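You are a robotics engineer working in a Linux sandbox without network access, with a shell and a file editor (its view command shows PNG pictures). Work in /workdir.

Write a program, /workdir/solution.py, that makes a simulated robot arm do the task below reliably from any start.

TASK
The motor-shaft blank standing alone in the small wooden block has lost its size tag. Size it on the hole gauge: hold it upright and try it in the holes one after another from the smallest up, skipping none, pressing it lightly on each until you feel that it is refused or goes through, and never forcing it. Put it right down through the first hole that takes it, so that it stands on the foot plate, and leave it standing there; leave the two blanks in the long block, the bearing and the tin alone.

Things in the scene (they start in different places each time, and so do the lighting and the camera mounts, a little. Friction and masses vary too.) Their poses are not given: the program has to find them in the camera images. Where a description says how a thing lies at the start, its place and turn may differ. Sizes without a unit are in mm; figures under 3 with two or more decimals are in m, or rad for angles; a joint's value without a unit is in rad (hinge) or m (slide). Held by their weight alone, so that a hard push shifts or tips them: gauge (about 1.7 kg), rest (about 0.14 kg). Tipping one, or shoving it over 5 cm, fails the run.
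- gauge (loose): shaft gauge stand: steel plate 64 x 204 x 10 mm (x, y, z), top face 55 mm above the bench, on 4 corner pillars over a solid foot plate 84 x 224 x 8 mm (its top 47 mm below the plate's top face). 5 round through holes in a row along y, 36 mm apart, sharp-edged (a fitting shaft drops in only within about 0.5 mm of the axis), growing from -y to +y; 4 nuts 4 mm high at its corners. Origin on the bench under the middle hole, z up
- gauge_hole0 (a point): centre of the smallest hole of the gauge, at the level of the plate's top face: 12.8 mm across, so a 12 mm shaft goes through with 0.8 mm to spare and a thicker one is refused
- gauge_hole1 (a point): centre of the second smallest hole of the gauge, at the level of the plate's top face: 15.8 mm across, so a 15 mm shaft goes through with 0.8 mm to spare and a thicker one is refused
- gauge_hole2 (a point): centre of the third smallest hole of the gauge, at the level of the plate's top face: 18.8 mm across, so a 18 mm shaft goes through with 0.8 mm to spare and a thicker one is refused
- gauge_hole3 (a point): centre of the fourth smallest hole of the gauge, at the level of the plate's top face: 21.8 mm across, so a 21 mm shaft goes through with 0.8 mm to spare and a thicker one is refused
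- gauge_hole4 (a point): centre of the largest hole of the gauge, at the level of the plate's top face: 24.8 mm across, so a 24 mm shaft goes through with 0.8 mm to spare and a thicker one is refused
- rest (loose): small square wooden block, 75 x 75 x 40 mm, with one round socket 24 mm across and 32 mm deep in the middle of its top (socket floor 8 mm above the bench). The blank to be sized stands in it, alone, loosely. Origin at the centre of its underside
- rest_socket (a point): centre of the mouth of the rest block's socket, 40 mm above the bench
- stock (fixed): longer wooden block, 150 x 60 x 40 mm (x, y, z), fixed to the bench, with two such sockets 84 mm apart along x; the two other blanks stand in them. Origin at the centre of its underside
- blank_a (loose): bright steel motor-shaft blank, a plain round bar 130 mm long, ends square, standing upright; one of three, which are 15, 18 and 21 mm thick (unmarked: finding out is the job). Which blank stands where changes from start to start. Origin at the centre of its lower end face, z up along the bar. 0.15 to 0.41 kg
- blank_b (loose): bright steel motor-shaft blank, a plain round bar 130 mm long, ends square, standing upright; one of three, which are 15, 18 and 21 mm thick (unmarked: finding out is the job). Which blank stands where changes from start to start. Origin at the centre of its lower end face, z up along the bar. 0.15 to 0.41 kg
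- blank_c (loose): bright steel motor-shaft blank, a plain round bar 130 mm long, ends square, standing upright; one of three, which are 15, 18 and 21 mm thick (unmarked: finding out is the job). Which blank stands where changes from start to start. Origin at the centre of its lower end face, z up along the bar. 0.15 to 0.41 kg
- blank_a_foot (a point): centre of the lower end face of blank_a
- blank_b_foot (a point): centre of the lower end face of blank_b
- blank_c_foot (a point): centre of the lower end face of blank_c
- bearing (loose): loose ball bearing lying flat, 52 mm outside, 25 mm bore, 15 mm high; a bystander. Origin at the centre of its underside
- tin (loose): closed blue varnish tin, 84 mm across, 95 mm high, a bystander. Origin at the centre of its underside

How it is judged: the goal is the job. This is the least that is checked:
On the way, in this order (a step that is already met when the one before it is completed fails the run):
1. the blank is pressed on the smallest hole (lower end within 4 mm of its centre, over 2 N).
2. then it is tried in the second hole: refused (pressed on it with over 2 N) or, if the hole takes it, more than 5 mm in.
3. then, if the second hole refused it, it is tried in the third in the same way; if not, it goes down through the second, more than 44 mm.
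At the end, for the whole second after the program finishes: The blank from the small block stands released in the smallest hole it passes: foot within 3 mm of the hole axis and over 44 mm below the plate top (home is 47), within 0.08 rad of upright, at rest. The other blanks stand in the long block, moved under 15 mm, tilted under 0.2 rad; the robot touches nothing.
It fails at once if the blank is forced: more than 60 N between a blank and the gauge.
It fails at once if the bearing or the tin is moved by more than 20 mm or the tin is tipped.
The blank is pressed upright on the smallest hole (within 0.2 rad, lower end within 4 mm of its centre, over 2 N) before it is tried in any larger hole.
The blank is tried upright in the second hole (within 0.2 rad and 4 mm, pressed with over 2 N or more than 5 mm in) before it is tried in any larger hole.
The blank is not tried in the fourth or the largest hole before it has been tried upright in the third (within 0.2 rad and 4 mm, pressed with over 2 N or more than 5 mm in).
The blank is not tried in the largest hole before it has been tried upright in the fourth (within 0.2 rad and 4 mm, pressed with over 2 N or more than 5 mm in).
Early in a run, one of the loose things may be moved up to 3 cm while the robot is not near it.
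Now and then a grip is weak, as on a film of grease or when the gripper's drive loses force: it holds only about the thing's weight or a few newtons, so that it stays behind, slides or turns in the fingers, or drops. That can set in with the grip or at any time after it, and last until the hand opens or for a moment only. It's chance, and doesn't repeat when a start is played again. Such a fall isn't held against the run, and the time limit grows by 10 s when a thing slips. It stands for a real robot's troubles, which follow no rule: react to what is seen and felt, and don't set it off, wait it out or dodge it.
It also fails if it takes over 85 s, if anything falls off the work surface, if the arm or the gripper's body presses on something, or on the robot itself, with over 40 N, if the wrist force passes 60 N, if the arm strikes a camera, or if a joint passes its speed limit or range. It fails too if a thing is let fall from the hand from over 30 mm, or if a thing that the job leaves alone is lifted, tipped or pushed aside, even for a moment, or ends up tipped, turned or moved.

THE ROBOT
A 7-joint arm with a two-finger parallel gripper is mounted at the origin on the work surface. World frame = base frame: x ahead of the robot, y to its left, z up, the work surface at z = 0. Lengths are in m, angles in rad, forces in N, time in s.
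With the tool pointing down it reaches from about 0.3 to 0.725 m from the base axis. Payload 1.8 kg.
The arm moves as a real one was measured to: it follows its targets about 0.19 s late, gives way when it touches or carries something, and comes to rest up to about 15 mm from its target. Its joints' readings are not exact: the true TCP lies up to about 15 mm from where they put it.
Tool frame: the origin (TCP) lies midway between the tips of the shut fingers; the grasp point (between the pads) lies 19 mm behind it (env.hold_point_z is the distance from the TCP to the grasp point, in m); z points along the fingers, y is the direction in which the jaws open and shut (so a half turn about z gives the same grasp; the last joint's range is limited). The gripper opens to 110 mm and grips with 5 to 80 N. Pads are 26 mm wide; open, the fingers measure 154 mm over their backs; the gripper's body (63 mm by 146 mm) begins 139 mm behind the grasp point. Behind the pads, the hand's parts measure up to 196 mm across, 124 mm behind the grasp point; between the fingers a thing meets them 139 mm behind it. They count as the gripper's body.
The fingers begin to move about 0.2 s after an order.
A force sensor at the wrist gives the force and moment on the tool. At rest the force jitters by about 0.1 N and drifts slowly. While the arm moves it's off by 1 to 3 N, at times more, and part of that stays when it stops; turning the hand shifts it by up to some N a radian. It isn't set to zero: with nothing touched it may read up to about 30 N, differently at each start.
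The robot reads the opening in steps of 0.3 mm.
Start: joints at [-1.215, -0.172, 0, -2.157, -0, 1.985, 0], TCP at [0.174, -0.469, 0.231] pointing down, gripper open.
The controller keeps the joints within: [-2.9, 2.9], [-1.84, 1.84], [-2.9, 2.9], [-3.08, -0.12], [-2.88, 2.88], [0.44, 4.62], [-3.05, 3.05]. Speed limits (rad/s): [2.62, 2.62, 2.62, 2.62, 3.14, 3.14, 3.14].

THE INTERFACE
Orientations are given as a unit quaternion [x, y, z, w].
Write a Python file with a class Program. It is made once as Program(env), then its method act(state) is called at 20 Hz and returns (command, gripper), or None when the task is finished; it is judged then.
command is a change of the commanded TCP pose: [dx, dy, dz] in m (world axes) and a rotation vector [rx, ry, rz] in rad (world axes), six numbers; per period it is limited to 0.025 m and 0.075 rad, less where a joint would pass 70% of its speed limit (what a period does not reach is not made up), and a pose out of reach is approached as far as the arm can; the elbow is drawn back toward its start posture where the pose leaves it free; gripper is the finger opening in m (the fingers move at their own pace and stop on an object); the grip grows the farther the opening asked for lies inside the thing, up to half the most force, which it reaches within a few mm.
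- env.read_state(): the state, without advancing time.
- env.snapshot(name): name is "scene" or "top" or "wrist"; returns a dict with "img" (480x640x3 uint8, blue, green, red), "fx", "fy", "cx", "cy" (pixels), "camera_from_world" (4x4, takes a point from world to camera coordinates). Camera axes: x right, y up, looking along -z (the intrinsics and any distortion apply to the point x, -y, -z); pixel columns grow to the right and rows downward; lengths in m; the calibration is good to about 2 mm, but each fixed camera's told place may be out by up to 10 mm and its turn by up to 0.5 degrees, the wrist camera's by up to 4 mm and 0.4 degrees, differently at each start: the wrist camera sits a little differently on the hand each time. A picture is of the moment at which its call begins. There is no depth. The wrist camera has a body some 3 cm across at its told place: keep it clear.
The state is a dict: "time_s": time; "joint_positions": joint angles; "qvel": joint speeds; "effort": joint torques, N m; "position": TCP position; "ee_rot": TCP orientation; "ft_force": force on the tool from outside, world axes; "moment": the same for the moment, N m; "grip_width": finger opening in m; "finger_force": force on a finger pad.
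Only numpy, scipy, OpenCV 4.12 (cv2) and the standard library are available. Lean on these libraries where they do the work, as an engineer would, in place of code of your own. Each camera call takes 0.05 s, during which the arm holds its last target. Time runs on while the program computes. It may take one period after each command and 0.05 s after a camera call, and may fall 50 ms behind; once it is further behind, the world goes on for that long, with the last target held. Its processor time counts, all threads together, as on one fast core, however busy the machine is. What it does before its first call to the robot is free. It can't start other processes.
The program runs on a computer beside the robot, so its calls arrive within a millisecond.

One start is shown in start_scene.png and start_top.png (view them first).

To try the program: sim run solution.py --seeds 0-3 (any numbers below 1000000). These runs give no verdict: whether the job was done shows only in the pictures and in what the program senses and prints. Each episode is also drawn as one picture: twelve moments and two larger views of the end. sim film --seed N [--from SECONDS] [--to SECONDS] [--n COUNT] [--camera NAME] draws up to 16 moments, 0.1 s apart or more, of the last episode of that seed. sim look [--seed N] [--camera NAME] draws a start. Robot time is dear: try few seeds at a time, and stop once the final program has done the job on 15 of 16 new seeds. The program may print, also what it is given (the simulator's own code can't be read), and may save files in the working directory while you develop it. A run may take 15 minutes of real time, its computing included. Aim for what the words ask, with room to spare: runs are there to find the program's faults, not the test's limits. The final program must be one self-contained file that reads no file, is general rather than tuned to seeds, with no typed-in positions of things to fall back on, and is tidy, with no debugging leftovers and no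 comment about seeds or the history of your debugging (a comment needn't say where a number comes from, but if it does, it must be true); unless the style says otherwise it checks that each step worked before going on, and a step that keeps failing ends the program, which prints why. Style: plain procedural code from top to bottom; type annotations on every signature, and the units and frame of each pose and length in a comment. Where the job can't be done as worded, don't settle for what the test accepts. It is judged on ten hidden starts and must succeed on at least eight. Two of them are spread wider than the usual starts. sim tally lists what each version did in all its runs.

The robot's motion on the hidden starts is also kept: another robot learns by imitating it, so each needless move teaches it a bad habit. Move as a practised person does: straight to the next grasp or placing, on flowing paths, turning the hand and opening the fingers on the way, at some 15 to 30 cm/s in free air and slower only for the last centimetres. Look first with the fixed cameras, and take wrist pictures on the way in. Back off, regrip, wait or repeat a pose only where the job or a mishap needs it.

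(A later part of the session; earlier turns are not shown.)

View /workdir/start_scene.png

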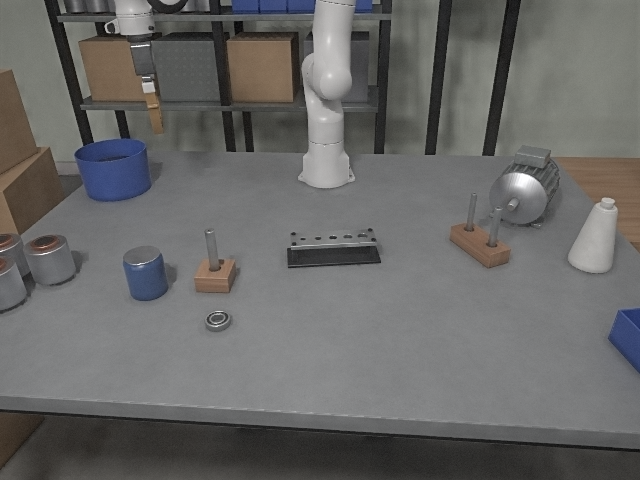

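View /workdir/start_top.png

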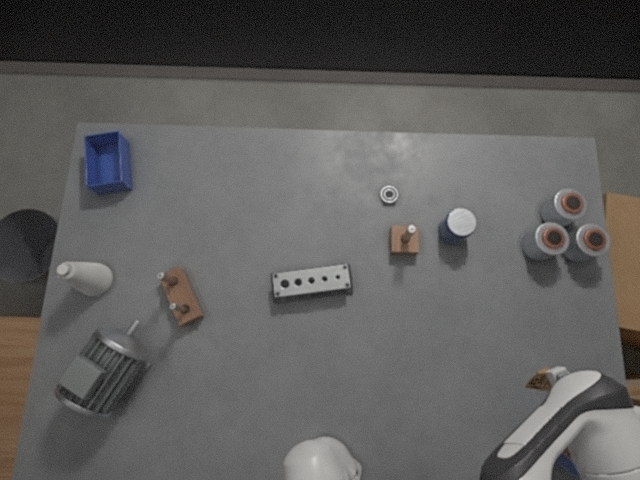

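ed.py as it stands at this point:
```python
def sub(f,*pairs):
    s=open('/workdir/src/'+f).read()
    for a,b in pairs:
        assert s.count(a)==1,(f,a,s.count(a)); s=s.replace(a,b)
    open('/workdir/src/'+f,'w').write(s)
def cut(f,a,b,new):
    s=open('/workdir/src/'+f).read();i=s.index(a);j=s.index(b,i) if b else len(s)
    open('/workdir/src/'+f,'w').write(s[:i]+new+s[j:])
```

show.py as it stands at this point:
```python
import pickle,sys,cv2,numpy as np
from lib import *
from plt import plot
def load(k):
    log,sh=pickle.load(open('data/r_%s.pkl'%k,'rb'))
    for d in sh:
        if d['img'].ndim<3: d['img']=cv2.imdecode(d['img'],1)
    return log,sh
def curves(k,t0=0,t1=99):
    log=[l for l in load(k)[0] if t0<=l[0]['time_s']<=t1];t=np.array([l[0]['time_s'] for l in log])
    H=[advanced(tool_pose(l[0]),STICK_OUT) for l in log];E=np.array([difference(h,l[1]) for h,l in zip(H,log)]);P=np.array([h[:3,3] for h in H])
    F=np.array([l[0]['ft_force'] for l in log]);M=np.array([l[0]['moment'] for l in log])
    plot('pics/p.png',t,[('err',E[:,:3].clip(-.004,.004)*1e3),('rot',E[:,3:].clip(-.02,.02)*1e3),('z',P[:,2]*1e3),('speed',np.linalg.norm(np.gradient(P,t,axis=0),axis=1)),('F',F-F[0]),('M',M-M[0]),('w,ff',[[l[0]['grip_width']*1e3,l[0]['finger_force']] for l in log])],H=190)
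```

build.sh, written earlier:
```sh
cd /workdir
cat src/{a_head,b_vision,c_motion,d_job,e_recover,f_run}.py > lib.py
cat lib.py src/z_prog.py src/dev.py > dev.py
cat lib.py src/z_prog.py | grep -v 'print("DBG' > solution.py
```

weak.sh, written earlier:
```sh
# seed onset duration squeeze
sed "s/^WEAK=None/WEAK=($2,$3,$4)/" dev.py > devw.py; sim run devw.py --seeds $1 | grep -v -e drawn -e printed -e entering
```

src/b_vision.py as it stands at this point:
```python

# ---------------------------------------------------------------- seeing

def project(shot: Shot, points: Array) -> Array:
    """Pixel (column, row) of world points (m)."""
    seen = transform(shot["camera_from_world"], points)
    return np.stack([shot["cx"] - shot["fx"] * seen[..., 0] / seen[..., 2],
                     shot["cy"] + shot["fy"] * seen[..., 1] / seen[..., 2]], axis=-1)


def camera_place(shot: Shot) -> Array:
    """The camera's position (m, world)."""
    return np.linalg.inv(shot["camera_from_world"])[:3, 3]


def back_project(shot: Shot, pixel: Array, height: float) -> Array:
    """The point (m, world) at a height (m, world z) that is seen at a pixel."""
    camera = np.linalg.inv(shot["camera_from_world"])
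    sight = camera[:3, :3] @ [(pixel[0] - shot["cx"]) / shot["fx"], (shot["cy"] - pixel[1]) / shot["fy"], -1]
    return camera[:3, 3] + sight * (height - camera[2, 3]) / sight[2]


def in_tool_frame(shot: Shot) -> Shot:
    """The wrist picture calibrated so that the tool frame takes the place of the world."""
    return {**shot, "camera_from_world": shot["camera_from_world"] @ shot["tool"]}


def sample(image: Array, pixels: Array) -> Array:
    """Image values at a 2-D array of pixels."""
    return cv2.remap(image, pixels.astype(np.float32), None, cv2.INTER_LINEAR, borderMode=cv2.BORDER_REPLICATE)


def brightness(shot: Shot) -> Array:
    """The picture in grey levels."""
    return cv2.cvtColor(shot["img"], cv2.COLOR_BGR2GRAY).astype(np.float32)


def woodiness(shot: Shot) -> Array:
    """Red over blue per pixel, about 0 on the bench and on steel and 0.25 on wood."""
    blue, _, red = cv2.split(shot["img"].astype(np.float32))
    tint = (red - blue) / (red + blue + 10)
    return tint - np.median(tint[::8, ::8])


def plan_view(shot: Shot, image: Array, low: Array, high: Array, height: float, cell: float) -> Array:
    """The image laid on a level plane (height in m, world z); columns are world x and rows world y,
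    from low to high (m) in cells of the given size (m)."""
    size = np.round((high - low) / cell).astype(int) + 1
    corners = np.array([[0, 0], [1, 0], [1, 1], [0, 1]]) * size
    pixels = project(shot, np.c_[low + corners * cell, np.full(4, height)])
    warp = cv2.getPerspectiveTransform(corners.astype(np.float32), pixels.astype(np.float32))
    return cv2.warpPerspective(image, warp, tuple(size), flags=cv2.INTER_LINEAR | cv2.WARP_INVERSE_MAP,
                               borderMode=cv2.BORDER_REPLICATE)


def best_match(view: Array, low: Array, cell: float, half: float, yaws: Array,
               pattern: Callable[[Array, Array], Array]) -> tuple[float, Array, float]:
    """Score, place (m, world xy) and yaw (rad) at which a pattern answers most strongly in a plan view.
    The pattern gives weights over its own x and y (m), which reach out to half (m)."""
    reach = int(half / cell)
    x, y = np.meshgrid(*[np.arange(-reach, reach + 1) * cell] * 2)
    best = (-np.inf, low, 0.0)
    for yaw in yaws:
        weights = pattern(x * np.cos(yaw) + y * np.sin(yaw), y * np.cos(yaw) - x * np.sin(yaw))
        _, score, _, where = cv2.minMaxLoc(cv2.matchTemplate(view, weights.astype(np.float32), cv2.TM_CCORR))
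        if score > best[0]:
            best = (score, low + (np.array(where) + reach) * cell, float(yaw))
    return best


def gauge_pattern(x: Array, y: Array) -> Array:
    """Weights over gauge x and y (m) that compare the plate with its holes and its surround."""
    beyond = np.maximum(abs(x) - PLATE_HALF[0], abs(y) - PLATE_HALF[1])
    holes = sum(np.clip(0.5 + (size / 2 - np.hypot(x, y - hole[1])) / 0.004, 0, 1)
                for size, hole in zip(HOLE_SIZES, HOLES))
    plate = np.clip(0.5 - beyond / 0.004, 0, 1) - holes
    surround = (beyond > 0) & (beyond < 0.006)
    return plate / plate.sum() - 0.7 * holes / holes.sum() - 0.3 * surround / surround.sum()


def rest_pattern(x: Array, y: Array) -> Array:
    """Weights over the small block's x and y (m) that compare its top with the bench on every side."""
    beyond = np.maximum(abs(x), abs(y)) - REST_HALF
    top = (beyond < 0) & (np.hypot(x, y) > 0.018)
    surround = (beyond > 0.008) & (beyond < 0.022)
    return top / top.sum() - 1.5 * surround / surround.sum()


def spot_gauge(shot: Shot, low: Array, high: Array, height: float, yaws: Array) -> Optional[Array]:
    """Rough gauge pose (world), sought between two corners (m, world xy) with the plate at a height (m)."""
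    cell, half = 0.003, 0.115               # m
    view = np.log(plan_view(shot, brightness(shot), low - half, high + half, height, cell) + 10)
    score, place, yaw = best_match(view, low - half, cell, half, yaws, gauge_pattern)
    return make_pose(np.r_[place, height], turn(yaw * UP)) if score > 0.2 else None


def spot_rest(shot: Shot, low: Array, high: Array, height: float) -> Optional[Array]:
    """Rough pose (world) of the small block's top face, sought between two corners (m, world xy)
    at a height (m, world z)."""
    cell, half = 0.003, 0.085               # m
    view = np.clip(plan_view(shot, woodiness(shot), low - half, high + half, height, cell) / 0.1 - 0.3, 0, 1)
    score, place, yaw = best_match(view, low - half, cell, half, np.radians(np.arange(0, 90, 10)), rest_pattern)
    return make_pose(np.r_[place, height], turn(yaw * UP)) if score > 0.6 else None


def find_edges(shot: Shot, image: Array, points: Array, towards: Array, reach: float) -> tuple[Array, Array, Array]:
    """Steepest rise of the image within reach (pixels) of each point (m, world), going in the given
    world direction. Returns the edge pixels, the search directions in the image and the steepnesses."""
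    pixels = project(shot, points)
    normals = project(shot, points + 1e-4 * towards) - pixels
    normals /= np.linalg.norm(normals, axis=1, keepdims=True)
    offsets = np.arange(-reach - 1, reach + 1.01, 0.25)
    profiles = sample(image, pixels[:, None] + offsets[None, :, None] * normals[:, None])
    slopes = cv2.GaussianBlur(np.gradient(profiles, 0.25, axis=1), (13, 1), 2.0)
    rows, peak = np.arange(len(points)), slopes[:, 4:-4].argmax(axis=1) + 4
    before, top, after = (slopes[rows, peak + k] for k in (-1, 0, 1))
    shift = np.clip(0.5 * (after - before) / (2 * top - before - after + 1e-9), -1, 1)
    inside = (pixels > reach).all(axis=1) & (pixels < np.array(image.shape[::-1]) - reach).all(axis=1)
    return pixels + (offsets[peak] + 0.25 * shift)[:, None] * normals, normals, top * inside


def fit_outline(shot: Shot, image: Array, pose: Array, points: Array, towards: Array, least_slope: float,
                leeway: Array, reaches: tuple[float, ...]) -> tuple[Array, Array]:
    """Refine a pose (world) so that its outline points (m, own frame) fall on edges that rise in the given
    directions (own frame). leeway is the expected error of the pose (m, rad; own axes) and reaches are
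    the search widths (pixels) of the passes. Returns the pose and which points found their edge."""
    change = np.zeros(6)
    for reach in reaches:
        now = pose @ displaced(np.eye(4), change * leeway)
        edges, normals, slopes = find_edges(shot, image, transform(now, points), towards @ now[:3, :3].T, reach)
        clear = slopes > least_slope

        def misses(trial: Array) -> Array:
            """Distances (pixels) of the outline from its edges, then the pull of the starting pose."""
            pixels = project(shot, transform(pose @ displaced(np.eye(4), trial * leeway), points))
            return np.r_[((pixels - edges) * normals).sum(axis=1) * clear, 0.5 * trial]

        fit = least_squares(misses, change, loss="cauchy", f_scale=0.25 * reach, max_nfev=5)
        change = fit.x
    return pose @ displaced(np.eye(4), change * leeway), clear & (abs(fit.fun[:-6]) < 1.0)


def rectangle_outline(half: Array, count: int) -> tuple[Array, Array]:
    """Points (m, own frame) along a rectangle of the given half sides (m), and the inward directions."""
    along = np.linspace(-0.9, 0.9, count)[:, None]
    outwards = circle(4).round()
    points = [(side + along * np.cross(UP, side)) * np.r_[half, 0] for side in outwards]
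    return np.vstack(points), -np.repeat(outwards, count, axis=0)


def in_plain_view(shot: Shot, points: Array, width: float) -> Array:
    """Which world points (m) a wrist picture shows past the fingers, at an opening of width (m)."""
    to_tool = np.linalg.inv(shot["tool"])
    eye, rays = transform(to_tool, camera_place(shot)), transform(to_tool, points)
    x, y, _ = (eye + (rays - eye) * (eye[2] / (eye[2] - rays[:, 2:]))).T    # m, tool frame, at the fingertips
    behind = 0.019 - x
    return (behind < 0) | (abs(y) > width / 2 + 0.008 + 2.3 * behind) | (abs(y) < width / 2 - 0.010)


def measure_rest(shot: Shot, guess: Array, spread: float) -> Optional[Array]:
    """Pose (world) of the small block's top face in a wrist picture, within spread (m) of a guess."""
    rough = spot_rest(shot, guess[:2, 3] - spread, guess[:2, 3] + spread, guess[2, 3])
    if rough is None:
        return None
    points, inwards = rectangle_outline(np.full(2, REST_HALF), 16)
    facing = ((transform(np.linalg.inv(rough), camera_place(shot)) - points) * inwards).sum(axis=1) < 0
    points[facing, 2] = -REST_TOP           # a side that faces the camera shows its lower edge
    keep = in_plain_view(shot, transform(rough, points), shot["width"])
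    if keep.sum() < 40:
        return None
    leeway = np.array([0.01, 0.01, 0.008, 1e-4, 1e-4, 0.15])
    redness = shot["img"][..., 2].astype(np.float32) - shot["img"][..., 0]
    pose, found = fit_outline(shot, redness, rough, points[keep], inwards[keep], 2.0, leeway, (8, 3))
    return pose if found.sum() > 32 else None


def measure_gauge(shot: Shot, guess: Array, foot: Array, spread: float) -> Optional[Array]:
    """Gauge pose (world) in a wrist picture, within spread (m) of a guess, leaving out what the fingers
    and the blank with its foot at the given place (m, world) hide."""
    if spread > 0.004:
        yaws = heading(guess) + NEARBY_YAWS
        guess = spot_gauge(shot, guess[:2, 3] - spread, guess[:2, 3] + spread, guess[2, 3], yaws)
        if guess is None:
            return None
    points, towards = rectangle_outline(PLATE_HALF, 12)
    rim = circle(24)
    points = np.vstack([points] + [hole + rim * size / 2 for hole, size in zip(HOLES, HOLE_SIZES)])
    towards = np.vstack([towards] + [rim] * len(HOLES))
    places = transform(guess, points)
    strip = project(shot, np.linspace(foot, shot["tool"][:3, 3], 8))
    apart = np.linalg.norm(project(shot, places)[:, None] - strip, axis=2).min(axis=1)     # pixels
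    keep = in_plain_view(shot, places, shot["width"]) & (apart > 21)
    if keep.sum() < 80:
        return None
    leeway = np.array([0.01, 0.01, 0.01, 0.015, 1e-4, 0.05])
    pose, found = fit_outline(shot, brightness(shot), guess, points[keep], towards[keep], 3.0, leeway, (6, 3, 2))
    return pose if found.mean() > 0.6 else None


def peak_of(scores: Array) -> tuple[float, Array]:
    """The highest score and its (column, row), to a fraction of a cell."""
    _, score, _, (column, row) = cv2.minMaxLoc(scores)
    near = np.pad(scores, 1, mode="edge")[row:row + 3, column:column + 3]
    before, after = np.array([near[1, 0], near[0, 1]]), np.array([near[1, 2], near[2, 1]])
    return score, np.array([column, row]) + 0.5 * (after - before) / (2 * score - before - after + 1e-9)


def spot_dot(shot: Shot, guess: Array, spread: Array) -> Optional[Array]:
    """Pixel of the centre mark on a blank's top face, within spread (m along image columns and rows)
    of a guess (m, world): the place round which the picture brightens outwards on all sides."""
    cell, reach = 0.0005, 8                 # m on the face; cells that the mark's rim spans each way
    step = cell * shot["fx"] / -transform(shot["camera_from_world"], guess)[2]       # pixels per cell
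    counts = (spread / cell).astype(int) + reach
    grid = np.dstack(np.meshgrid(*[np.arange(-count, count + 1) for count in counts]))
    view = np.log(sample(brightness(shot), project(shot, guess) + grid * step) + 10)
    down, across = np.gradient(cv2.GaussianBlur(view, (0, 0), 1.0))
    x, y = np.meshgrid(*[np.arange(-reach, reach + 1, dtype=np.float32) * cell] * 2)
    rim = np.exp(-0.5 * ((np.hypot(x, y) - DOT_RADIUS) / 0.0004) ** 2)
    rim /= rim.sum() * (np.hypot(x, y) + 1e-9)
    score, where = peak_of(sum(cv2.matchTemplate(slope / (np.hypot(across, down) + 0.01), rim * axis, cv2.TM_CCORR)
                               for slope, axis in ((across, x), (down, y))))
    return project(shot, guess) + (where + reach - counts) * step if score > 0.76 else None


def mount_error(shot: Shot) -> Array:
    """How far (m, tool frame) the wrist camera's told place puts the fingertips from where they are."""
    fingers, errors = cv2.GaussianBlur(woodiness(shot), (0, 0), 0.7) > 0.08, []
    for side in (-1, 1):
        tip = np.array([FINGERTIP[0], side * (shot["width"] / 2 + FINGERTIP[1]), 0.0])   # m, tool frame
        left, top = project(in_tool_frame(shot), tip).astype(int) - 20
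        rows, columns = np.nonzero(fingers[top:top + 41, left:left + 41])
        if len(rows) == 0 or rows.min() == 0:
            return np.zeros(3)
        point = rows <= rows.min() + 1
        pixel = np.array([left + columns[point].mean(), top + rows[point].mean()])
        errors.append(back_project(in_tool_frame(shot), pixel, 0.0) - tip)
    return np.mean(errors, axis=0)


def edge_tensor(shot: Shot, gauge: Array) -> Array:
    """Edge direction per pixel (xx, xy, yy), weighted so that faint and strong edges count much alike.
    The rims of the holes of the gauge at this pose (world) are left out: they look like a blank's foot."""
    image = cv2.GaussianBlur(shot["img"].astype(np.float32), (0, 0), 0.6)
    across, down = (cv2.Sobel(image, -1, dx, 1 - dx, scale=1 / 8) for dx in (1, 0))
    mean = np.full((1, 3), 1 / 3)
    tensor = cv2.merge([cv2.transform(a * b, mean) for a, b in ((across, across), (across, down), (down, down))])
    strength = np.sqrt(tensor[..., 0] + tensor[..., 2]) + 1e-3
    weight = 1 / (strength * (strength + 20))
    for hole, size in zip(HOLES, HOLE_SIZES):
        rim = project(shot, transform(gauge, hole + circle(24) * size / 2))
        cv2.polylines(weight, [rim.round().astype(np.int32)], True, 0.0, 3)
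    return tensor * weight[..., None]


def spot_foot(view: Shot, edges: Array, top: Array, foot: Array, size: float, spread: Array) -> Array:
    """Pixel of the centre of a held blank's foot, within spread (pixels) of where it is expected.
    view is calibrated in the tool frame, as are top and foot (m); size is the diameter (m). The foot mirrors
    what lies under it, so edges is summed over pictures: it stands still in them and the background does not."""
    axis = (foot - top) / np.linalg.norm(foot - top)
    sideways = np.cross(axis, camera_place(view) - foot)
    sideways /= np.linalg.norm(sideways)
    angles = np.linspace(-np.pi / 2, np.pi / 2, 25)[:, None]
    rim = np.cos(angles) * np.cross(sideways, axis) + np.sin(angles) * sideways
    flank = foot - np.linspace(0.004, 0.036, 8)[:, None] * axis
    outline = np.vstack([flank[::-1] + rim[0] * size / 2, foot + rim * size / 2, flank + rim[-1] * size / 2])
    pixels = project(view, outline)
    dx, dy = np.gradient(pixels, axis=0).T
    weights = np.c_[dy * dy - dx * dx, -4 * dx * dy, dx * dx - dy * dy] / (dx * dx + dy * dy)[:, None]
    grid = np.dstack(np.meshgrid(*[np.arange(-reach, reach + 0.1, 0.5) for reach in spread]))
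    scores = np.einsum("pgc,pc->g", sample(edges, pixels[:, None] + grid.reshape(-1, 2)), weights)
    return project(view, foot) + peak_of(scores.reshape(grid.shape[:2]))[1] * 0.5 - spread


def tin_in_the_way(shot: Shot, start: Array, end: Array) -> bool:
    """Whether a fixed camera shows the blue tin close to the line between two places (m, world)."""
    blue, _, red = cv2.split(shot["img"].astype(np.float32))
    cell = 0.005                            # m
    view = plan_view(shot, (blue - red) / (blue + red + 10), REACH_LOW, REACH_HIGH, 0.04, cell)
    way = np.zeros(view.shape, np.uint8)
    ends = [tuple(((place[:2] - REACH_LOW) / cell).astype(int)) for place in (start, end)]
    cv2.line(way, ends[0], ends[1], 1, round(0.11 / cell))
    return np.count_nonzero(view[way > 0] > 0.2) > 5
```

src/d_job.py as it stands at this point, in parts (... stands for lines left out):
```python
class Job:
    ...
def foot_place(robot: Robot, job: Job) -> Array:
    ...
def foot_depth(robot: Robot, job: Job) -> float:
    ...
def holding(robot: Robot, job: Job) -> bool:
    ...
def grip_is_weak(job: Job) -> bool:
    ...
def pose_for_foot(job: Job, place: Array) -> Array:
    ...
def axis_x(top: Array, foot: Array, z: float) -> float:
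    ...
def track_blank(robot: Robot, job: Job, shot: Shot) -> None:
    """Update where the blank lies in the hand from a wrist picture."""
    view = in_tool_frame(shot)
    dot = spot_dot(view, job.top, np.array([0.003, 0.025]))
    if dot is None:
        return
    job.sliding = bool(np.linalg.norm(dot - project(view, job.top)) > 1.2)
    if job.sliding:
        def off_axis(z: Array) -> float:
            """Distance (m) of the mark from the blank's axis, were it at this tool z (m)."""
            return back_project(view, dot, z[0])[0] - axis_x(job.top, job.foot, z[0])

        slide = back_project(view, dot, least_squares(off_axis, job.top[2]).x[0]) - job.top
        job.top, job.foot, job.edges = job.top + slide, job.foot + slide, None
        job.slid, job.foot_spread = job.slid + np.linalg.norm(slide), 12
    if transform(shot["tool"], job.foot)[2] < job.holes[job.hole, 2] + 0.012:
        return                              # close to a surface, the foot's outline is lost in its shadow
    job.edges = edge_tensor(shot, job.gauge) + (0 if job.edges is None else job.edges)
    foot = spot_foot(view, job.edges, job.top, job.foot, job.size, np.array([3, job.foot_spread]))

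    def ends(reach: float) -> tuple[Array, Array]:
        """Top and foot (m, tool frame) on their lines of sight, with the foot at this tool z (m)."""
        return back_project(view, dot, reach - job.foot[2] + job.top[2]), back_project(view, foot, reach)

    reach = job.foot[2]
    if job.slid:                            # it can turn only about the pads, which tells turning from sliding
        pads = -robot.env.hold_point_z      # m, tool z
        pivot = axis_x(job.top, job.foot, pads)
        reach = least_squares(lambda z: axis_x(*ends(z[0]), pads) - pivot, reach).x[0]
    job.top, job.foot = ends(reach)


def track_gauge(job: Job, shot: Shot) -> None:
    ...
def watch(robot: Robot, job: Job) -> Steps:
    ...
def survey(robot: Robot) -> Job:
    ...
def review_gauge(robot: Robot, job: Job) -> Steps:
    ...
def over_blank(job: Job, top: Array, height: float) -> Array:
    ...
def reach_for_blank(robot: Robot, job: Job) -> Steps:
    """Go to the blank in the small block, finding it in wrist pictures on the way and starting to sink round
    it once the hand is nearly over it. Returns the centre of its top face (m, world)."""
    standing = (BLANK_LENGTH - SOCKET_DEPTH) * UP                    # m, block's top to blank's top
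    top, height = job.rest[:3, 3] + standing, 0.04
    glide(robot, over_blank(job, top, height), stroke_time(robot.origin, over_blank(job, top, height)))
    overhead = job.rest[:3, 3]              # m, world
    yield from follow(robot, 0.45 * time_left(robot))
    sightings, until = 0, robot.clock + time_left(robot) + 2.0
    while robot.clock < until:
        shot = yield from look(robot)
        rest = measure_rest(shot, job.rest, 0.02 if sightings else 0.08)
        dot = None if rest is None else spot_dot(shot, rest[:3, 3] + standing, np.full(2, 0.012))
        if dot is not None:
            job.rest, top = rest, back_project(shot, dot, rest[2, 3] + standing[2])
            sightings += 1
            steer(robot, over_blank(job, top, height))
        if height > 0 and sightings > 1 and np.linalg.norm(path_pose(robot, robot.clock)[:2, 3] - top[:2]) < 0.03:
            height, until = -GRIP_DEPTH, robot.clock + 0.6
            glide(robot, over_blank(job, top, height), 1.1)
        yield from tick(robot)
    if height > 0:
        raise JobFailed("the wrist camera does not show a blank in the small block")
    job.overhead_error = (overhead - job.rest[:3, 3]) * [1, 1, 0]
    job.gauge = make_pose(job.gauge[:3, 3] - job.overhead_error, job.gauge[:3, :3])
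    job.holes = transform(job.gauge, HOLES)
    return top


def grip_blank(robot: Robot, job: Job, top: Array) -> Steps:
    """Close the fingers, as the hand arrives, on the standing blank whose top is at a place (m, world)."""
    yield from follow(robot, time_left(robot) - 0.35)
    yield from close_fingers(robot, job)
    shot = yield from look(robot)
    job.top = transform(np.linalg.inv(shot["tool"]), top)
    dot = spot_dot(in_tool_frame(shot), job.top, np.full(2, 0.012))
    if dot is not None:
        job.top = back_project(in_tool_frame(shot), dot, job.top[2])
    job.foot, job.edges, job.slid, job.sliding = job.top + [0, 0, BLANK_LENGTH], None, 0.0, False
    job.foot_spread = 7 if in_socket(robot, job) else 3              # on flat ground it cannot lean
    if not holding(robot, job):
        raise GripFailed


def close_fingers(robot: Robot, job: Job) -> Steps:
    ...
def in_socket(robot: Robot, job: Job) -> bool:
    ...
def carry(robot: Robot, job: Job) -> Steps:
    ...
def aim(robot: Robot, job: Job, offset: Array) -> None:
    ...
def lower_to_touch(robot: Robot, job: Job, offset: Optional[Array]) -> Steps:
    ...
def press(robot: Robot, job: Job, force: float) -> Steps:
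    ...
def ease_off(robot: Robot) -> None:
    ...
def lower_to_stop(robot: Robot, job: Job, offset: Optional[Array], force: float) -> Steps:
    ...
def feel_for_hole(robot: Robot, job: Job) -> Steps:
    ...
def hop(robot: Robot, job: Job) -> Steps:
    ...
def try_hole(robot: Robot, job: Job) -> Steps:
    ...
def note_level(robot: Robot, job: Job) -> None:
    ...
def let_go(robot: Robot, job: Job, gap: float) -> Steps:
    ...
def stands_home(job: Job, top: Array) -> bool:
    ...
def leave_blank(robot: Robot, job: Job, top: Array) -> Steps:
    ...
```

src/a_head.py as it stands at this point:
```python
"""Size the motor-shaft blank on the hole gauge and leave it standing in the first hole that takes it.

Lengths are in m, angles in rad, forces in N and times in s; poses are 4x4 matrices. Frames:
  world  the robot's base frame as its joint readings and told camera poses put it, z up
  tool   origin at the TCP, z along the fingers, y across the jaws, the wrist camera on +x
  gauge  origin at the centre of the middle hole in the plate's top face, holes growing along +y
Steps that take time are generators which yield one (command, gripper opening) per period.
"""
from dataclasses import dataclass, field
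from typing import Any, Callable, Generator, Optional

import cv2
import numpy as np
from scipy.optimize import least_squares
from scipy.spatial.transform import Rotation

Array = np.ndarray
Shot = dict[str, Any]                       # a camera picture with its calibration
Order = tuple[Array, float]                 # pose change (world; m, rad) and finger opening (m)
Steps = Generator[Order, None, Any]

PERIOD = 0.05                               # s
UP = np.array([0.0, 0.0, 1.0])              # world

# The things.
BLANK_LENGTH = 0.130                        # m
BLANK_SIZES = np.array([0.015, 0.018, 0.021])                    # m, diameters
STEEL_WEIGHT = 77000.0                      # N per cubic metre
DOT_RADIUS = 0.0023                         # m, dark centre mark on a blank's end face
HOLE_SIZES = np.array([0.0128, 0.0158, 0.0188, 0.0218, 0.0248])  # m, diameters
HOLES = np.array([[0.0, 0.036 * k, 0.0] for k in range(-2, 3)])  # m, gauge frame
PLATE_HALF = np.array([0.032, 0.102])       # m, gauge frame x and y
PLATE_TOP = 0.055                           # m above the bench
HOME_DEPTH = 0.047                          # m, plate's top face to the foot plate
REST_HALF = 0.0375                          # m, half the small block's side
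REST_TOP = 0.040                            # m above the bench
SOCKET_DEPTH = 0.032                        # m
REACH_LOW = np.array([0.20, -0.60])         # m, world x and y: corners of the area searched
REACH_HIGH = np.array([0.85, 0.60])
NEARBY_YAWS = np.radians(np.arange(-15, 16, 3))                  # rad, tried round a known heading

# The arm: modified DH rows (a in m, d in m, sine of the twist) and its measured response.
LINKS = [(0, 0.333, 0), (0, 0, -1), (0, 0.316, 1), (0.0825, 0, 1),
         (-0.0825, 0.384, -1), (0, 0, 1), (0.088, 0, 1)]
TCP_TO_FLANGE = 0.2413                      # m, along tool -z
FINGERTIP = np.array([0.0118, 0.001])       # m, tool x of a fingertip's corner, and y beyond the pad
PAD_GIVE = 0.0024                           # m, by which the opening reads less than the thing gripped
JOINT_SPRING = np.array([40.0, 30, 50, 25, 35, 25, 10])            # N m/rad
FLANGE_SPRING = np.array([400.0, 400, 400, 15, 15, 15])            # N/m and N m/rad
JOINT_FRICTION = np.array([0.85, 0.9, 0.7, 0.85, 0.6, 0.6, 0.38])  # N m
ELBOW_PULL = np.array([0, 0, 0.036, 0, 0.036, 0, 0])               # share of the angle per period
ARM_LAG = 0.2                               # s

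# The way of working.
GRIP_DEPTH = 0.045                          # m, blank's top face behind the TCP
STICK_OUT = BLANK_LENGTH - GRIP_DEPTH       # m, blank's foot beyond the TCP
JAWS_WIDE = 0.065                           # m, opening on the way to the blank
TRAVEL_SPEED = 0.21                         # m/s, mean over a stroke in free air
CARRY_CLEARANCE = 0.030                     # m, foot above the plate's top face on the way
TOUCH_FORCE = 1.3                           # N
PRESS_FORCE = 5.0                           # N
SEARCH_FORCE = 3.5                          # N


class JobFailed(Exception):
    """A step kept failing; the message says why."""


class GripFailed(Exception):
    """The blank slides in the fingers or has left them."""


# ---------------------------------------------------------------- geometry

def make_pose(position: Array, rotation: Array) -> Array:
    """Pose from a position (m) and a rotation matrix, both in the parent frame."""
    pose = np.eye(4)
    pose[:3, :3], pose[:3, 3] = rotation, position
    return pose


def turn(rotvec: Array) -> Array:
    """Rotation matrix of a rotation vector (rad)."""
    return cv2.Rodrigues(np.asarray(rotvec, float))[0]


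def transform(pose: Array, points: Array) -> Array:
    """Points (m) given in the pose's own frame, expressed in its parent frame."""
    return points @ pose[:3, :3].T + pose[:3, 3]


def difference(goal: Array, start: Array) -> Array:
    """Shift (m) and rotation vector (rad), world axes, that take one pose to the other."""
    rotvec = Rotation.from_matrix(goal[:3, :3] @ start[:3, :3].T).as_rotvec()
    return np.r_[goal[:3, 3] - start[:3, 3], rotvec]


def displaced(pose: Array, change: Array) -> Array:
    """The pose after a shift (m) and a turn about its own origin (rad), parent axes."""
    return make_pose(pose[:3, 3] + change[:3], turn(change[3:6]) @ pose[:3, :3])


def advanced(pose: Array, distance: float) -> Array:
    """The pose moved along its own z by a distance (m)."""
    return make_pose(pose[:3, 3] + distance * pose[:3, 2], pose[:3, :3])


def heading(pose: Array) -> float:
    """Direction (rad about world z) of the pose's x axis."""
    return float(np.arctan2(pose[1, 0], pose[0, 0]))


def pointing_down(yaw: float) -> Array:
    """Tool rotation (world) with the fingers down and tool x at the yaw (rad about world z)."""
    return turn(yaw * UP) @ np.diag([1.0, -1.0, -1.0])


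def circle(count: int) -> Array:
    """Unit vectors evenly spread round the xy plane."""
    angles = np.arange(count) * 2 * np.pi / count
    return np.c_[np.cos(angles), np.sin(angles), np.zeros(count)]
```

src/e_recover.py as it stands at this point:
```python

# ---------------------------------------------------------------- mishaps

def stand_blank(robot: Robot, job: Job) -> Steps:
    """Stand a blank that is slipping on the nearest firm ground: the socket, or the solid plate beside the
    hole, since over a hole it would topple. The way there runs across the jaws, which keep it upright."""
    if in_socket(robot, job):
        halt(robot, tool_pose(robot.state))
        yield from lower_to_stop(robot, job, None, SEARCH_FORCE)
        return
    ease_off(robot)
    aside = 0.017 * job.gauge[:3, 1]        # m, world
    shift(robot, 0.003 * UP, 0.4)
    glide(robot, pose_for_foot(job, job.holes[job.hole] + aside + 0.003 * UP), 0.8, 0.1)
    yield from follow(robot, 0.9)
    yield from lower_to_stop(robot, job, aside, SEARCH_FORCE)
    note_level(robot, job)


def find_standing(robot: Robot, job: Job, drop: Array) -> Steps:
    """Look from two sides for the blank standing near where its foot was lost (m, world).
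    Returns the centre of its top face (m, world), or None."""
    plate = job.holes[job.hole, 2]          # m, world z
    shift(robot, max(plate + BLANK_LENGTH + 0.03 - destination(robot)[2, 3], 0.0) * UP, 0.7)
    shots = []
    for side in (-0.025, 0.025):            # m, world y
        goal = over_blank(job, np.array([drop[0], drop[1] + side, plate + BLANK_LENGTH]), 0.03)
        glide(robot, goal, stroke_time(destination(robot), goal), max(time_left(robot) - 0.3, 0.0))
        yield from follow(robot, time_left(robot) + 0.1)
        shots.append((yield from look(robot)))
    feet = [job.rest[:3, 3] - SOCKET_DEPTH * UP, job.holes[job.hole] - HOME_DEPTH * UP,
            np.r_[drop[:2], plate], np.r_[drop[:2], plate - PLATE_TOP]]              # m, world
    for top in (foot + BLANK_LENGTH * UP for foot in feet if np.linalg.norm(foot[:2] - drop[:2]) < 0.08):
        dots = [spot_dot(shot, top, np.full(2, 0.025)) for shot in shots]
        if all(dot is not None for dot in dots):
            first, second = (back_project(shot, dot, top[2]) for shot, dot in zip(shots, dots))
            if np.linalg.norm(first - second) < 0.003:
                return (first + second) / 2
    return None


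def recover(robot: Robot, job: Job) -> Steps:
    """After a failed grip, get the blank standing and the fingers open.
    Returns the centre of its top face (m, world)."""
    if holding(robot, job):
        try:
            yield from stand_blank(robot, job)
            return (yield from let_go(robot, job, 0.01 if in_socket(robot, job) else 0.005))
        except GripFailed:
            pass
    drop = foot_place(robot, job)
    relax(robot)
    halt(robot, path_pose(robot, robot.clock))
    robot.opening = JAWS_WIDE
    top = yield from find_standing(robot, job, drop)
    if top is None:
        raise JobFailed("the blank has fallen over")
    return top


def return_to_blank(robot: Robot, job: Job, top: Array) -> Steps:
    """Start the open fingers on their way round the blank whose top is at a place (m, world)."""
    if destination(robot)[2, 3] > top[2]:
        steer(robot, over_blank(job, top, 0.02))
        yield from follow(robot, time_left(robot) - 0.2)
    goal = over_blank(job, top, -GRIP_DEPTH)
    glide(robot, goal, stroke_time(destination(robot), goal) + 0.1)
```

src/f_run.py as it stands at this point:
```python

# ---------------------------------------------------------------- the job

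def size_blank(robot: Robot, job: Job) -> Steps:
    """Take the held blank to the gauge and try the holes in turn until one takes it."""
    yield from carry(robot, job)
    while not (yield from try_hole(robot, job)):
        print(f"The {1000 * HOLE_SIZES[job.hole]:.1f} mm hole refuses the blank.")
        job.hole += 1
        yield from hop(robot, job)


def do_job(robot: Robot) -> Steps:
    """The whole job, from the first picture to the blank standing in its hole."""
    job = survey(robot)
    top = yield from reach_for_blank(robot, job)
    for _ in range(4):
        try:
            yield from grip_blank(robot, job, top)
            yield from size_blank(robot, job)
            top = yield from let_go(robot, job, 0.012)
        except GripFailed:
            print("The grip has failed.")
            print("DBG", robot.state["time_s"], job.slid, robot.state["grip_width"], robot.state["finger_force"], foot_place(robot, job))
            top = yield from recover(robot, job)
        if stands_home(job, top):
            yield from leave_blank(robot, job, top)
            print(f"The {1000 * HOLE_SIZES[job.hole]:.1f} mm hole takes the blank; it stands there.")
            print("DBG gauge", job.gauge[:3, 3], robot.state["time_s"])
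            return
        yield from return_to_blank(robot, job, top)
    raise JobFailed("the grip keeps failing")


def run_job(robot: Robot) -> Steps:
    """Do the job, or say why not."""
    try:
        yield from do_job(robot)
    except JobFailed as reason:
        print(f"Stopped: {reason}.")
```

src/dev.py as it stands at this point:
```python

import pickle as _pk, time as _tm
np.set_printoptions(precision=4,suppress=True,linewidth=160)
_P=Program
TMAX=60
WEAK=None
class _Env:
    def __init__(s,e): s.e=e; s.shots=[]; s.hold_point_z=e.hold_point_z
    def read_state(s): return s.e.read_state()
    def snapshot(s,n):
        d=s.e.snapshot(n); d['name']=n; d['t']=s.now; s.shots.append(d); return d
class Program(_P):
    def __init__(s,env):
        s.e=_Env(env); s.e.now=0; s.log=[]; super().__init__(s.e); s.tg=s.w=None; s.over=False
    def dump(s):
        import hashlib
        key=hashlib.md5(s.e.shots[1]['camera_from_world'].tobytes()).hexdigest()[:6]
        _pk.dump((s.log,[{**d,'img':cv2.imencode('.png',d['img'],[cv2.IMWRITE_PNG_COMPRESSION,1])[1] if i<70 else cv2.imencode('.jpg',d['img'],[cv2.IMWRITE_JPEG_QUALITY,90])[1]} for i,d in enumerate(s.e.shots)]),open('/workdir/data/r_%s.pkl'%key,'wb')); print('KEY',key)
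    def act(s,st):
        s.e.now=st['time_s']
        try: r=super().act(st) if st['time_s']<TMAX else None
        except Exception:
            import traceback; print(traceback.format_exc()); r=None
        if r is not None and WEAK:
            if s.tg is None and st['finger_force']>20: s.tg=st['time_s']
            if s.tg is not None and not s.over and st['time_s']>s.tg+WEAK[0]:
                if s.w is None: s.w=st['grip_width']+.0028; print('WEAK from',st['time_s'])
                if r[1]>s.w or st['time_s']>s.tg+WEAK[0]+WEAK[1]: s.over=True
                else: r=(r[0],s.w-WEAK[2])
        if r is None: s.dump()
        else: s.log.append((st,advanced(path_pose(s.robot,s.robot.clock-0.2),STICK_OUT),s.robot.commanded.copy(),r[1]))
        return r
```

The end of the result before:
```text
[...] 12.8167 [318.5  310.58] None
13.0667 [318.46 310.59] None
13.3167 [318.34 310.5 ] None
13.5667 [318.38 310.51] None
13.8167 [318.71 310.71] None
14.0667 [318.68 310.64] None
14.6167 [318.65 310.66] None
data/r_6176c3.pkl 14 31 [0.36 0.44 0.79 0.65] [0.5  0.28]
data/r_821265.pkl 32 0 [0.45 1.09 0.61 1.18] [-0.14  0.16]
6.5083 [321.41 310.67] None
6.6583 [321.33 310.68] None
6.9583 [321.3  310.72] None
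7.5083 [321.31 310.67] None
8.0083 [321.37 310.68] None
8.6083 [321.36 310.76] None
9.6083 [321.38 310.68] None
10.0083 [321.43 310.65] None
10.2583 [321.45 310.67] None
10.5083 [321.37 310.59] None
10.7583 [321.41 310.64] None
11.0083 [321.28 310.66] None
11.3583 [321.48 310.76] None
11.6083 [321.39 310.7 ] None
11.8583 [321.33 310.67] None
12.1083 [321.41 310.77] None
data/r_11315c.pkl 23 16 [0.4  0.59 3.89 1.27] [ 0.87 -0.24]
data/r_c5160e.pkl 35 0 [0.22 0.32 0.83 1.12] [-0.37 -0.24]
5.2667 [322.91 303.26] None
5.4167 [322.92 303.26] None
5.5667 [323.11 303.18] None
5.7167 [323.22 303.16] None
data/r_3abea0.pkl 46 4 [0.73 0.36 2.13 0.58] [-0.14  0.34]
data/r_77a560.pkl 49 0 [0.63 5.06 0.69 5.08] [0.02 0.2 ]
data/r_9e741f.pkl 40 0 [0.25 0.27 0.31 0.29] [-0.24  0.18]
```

```bash
cd /workdir; python3 - <<'E'
from ed import *
sub('b_vision.py',("def spot_dot(shot: Shot, guess: Array, spread: Array) ->","def spot_dot(shot: Shot, guess: Array, spread: Array, least_score: float = 0.8) ->"),("score > 0.76","score > least_score"),('''brightens outwards on all sides."""''','''brightens outwards on all sides (score 1)."""'''))
sub('d_job.py',("np.array([0.003, 0.025]))","np.array([0.003, 0.025]), HELD_DOT_SCORE)"),("job.top, np.full(2, 0.012))","job.top, np.full(2, 0.010), HELD_DOT_SCORE)"),("standing, np.full(2, 0.012))","standing, np.full(2, 0.014))"))
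sub('a_head.py',("TOUCH_FORCE =","HELD_DOT_SCORE = 0.68                       # between the fingers the centre mark is unevenly lit\nTOUCH_FORCE ="))
E
bash build.sh; bash weak.sh 3 0.0 99 0.0002; bash weak.sh 8 7.6 99 0.0001; python3 -c "
from show import *
curves('edf011')"
```

View /workdir/pics/p.png

```text
seed 3: ran (17.32 s, 1.02 s of it while the program computed)
  peaks (forces smoothed over 0.04 s; joint_speed as a share of its limit): {'wrist_N': 3.84, 'joint_speed': 0.22}
    WEAK from 3.3583
    The grip has failed.
    DBG 3.6583 0.0 0.01464 1.0058320127427578 [ 0.3987 -0.274   0.0114]
    DBG on plate 0 9.3583 [ 1.1348 -0.9079 -0.    ] 5.376085186326103 [ 1.6485 -0.3672] -2.2914650250197495
    The 12.8 mm hole refuses the blank.
    DBG home 13.8083 [  0.6541  -0.1864 -46.9688]
    The 15.8 mm hole takes the blank; it stands there.
    DBG gauge [ 0.5847 -0.0505  0.0605] 15.0583
    KEY c45547
1 run
seed 8: ran (15.92 s, 1.02 s of it while the program computed)
  peaks (forces smoothed over 0.04 s; joint_speed as a share of its limit): {'wrist_N': 4.05, 'joint_speed': 0.16}
    DBG on plate 0 7.8583 [ 0.1085 -0.3492 -0.    ] 5.868976610609779 [0.9905 0.6929] 1.3569841783539551
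    The 12.8 mm hole refuses the blank.
    WEAK from 11.8083
    DBG home 12.4083 [ -3.6151   0.0267 -49.2077]
    The 15.8 mm hole takes the blank; it stands there.
    DBG gauge [0.5229 0.106  0.0591] 13.6583
    KEY c5160e
1 run
```

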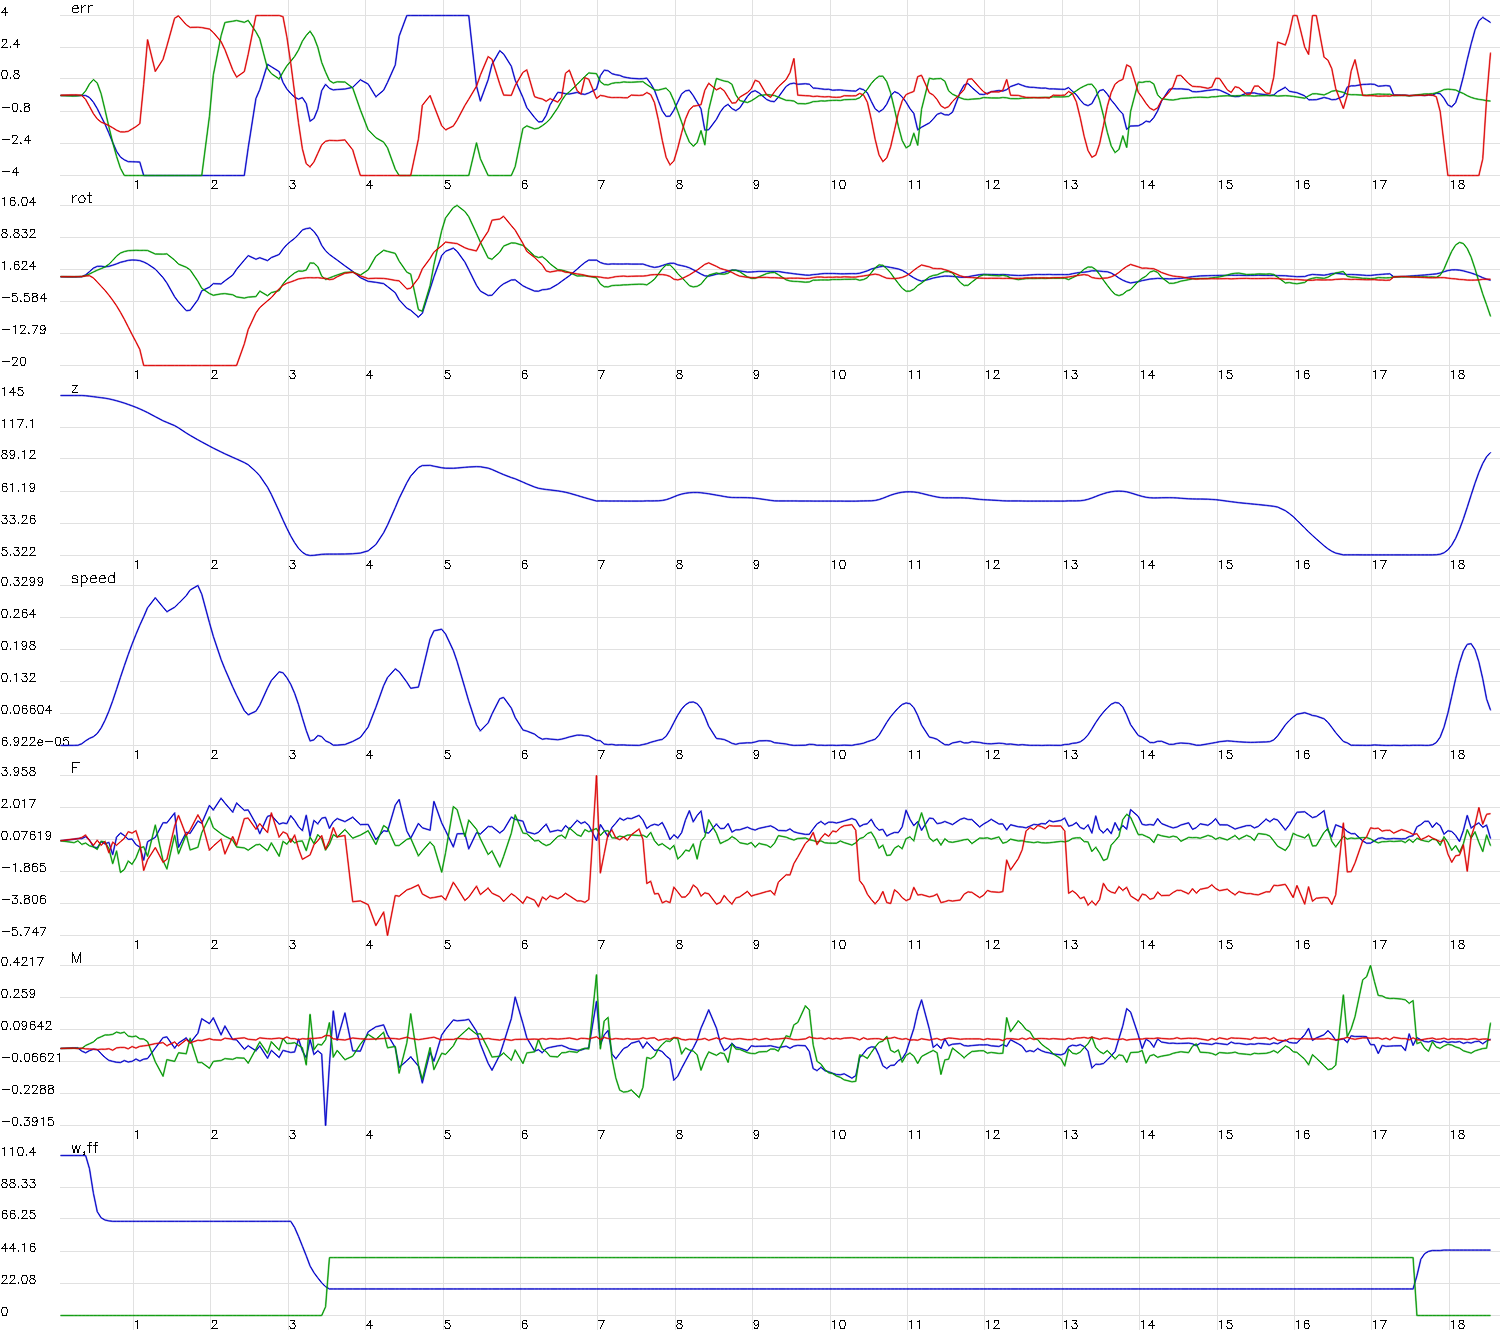

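```bash
cd /workdir; python3 - <<'E'
from ed import *
sub('b_vision.py',('def tin_in_the_way','''def spot_lying(shot: Shot, guess: Array, spread: float, yaws: Array, size: float, gauge: Array) -> Optional[Array]:
    """Pose (world; x along it) of a blank of this diameter (m) that lies within spread (m) of a guess
    (m, world): a strip of strong shading on the plain bench, away from wood, the hand and the gauge (pose, world)."""
    def pattern(x: Array, y: Array) -> Array:
        """Weights over the lying blank's x and y (m) that compare it with the bench round it."""
        beyond = np.maximum(abs(x) - BLANK_LENGTH / 2, abs(y) - size / 2)
        bar, surround = beyond < 0, (beyond > 0.005) & (beyond < 0.018)
        return bar / bar.sum() - surround / surround.sum()

    busy = np.clip((np.hypot(*np.gradient(cv2.GaussianBlur(brightness(shot), (0, 0), 1.0))) - 1.5) / 4, 0, 1)
    hidden = cv2.dilate((cv2.GaussianBlur(woodiness(shot), (0, 0), 1.5) > 0.08).astype(np.uint8), np.ones((7, 7)))
    hidden[HAND_ROW:] = 1
    box = np.array([[x, y, z] for x in (-0.046, 0.046) for y in (-0.116, 0.116) for z in (0.004, -PLATE_TOP)])
    cv2.fillConvexPoly(hidden, cv2.convexHull(project(shot, transform(gauge, box)).astype(np.int32)), 1)
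    cell, half = 0.0025, 0.09               # m
    low = guess[:2] - spread - half
    view = plan_view(shot, busy * (1 - hidden), low, guess[:2] + spread + half, guess[2], cell)
    score, place, yaw = best_match(view, low, cell, half, yaws, pattern)
    print("DBG lying", round(score, 2), place, round(yaw, 2))
    return make_pose(np.r_[place, guess[2]], turn(yaw * UP)) if score > 0.35 else None


def tin_in_the_way'''))
sub('a_head.py',("JOINT_SPRING =","HAND_ROW = 355                              # row of the wrist picture below which the hand fills it\nJOINT_SPRING ="))
sub('e_recover.py',('def recover','''def sink_to_bench(robot: Robot) -> Steps:
    """Lower the hand slowly until it, or what it holds, is felt to touch."""
    yield from follow(robot, time_left(robot) + ARM_LAG)
    free = felt(robot, 4)
    for _ in range(50):
        shift(robot, -0.001 * UP, 0.15)
        yield from tick(robot)
        if felt(robot, 2) - free > 2.5:
            halt_descent(robot)
            return
    raise JobFailed("the bench is not felt under the fallen blank")


def find_lying(robot: Robot, job: Job, drop: Array) -> Steps:
    """Search the bench round the place (m, world) where the foot was lost. Returns the lying blank's
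    pose (world) with x towards its foot, which is the end that stayed nearer to that place."""
    centre = np.r_[drop[:2], job.rest[2, 3] - REST_TOP + job.size / 2]
    for back in (0.08, 0.2, -0.06):         # m; the wrist camera sees only what is ahead of the fingers
        goal = make_pose(np.r_[max(drop[0] - back, 0.3), drop[1], 0.26], pointing_down(0.0))
        glide(robot, goal, stroke_time(destination(robot), goal))
        yield from follow(robot, time_left(robot))
        shot = yield from look(robot)
        bar = spot_lying(shot, centre, 0.22, np.radians(np.arange(0, 180, 6)), job.size, job.gauge)
        if bar is not None:
            return bar if bar[:3, 0] @ (drop - bar[:3, 3]) > 0 else displaced(bar, np.r_[0, 0, 0, np.pi * UP])
    raise JobFailed("the fallen blank is not to be seen")


def slanted_grasp(bar: Array, flipped: bool) -> Array:
    """TCP pose (world) at the middle of a lying blank (pose, world), the fingers slanting 45 degrees down
    towards its foot; flipped is the same grasp half a turn about the fingers."""
    rotation = turn(-np.pi / 4 * bar[:3, 1]) @ pointing_down(heading(bar) + np.pi * flipped)
    return make_pose(bar[:3, 3], rotation)


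def pick_up_lying(robot: Robot, job: Job, bar: Array) -> Steps:
    """Follow a lying blank (pose, world), which may be rolling, and grip it at its middle.
    Returns its pose (world) as gripped."""
    flipped = np.cos(heading(bar) - np.arctan2(bar[1, 3], bar[0, 3])) < -0.5         # spares the last joint
    robot.opening = 0.1
    goal = advanced(slanted_grasp(bar, flipped), -0.14)
    glide(robot, goal, stroke_time(destination(robot), goal))
    seen, until = [(robot.state["time_s"], bar[:3, 3])], robot.clock + time_left(robot) + 0.4
    rolling = np.zeros(3)                   # m/s, world
    while robot.clock < until:
        shot = yield from look(robot)
        now = robot.state["time_s"]
        guess = bar[:3, 3] + rolling * (now - seen[-1][0])
        found = spot_lying(shot, guess, 0.04, heading(bar) + NEARBY_YAWS, job.size, job.gauge)
        if found is not None:
            bar, seen = found, seen[-5:] + [(now, found[:3, 3])]
            rolling = bar[:3, 1] * (bar[:3, 1] @ (seen[-1][1] - seen[0][1])) / max(now - seen[0][0], 0.5)
            ahead = displaced(bar, np.r_[rolling * max(time_left(robot), 0.5), 0, 0, 0])
            steer(robot, advanced(slanted_grasp(ahead, flipped), -0.14))
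        yield from follow(robot, 0.1)
    bar = displaced(bar, np.r_[rolling * (robot.state["time_s"] - seen[-1][0] + 1.4), 0, 0, 0])
    if not 0.25 < np.linalg.norm(bar[:2, 3]) < 0.72:
        raise JobFailed("the fallen blank has rolled out of reach")
    robot.opening = job.size + 0.03 + min(np.linalg.norm(rolling), 0.05)
    glide(robot, displaced(slanted_grasp(bar, flipped), np.r_[0.007 * UP, 0, 0, 0]), 1.2)
    yield from sink_to_bench(robot)
    shift(robot, 0.001 * UP, 0.3)
    size = job.size
    yield from close_fingers(robot, job)
    job.size = size
    if not holding(robot, job):
        raise JobFailed("the fingers miss the fallen blank")
    return bar


def stand_up(robot: Robot, job: Job, bar: Array) -> Steps:
    """Swing the blank, gripped as it lay (pose, world), upright, stand it on the bench and draw back.
    Returns where its foot stands (m, world)."""
    start = destination(robot)
    shift(robot, (BLANK_LENGTH / 2 + 0.02) * UP, 1.2)
    glide(robot, displaced(destination(robot), np.r_[0, 0, 0, np.pi / 2 * bar[:3, 1]]), 2.2, 0.3)
    yield from sink_to_bench(robot)
    if not holding(robot, job):
        raise JobFailed("the fallen blank has slipped again")
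    robot.opening = job.size + 0.03
    yield from follow(robot, 0.4)
    glide(robot, advanced(destination(robot), -0.08), 0.8)
    yield from follow(robot, 0.6)
    robot.opening = JAWS_WIDE
    return start[:3, 3]


def recover'''),('''    if top is None:
        raise JobFailed("the blank has fallen over")
''','''    if top is None:
        print("The blank has fallen over; standing it up.")
        bar = yield from find_lying(robot, job, drop)
        bar = yield from pick_up_lying(robot, job, bar)
        foot = yield from stand_up(robot, job, bar)
        top = yield from find_standing(robot, job, foot)
    if top is None:
        raise JobFailed("the fallen blank does not stay standing")
'''))
cut('f_run.py','    for _ in range(4):','def run_job','''    for _ in range(4):
        try:
            yield from grip_blank(robot, job, top)
            yield from size_blank(robot, job)
            top = yield from let_go(robot, job, 0.012)
            break
        except GripFailed:
            print("The grip has failed.")
            print("DBG", robot.state["time_s"], job.slid, robot.state["grip_width"], robot.state["finger_force"], foot_place(robot, job))
            top = yield from recover(robot, job)
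        if stands_home(job, top):
            break
        yield from return_to_blank(robot, job, top)
    else:
        raise JobFailed("the grip keeps failing")
    yield from leave_blank(robot, job, top)
    print(f"The {1000 * HOLE_SIZES[job.hole]:.1f} mm hole takes the blank; it stands there.")


''')
E
sed -i 's/TMAX=60/TMAX=90/; s/if i<70 else/if i<30 else/' src/dev.py; bash build.sh; bash weak.sh 1,5 1.25 99 0.00003
```

```text
seed 1: ran (15.77 s, 0.68 s of it while the program computed)
  peaks (forces smoothed over 0.04 s; joint_speed as a share of its limit): {'wrist_N': 5.02, 'joint_speed': 0.22}
    WEAK from 4.8167
    The grip has failed.
    DBG 7.4667 0.10164250209249023 0.021044999999999998 0.0 [0.4897 0.054  0.0627]
    Stopped: the blank is not felt to land.
    KEY fd685e
seed 5: ran (15.37 s, 0.68 s of it while the program computed)
  peaks (forces smoothed over 0.04 s; joint_speed as a share of its limit): {'wrist_N': 4.26, 'joint_speed': 0.21}
    WEAK from 4.3167
    The grip has failed.
    DBG 7.3167 0.28557859879796615 0.017995 0.0 [ 0.5821 -0.0001 -0.1018]
    Stopped: the blank is not felt to land.
    KEY 77a560
2 run
```

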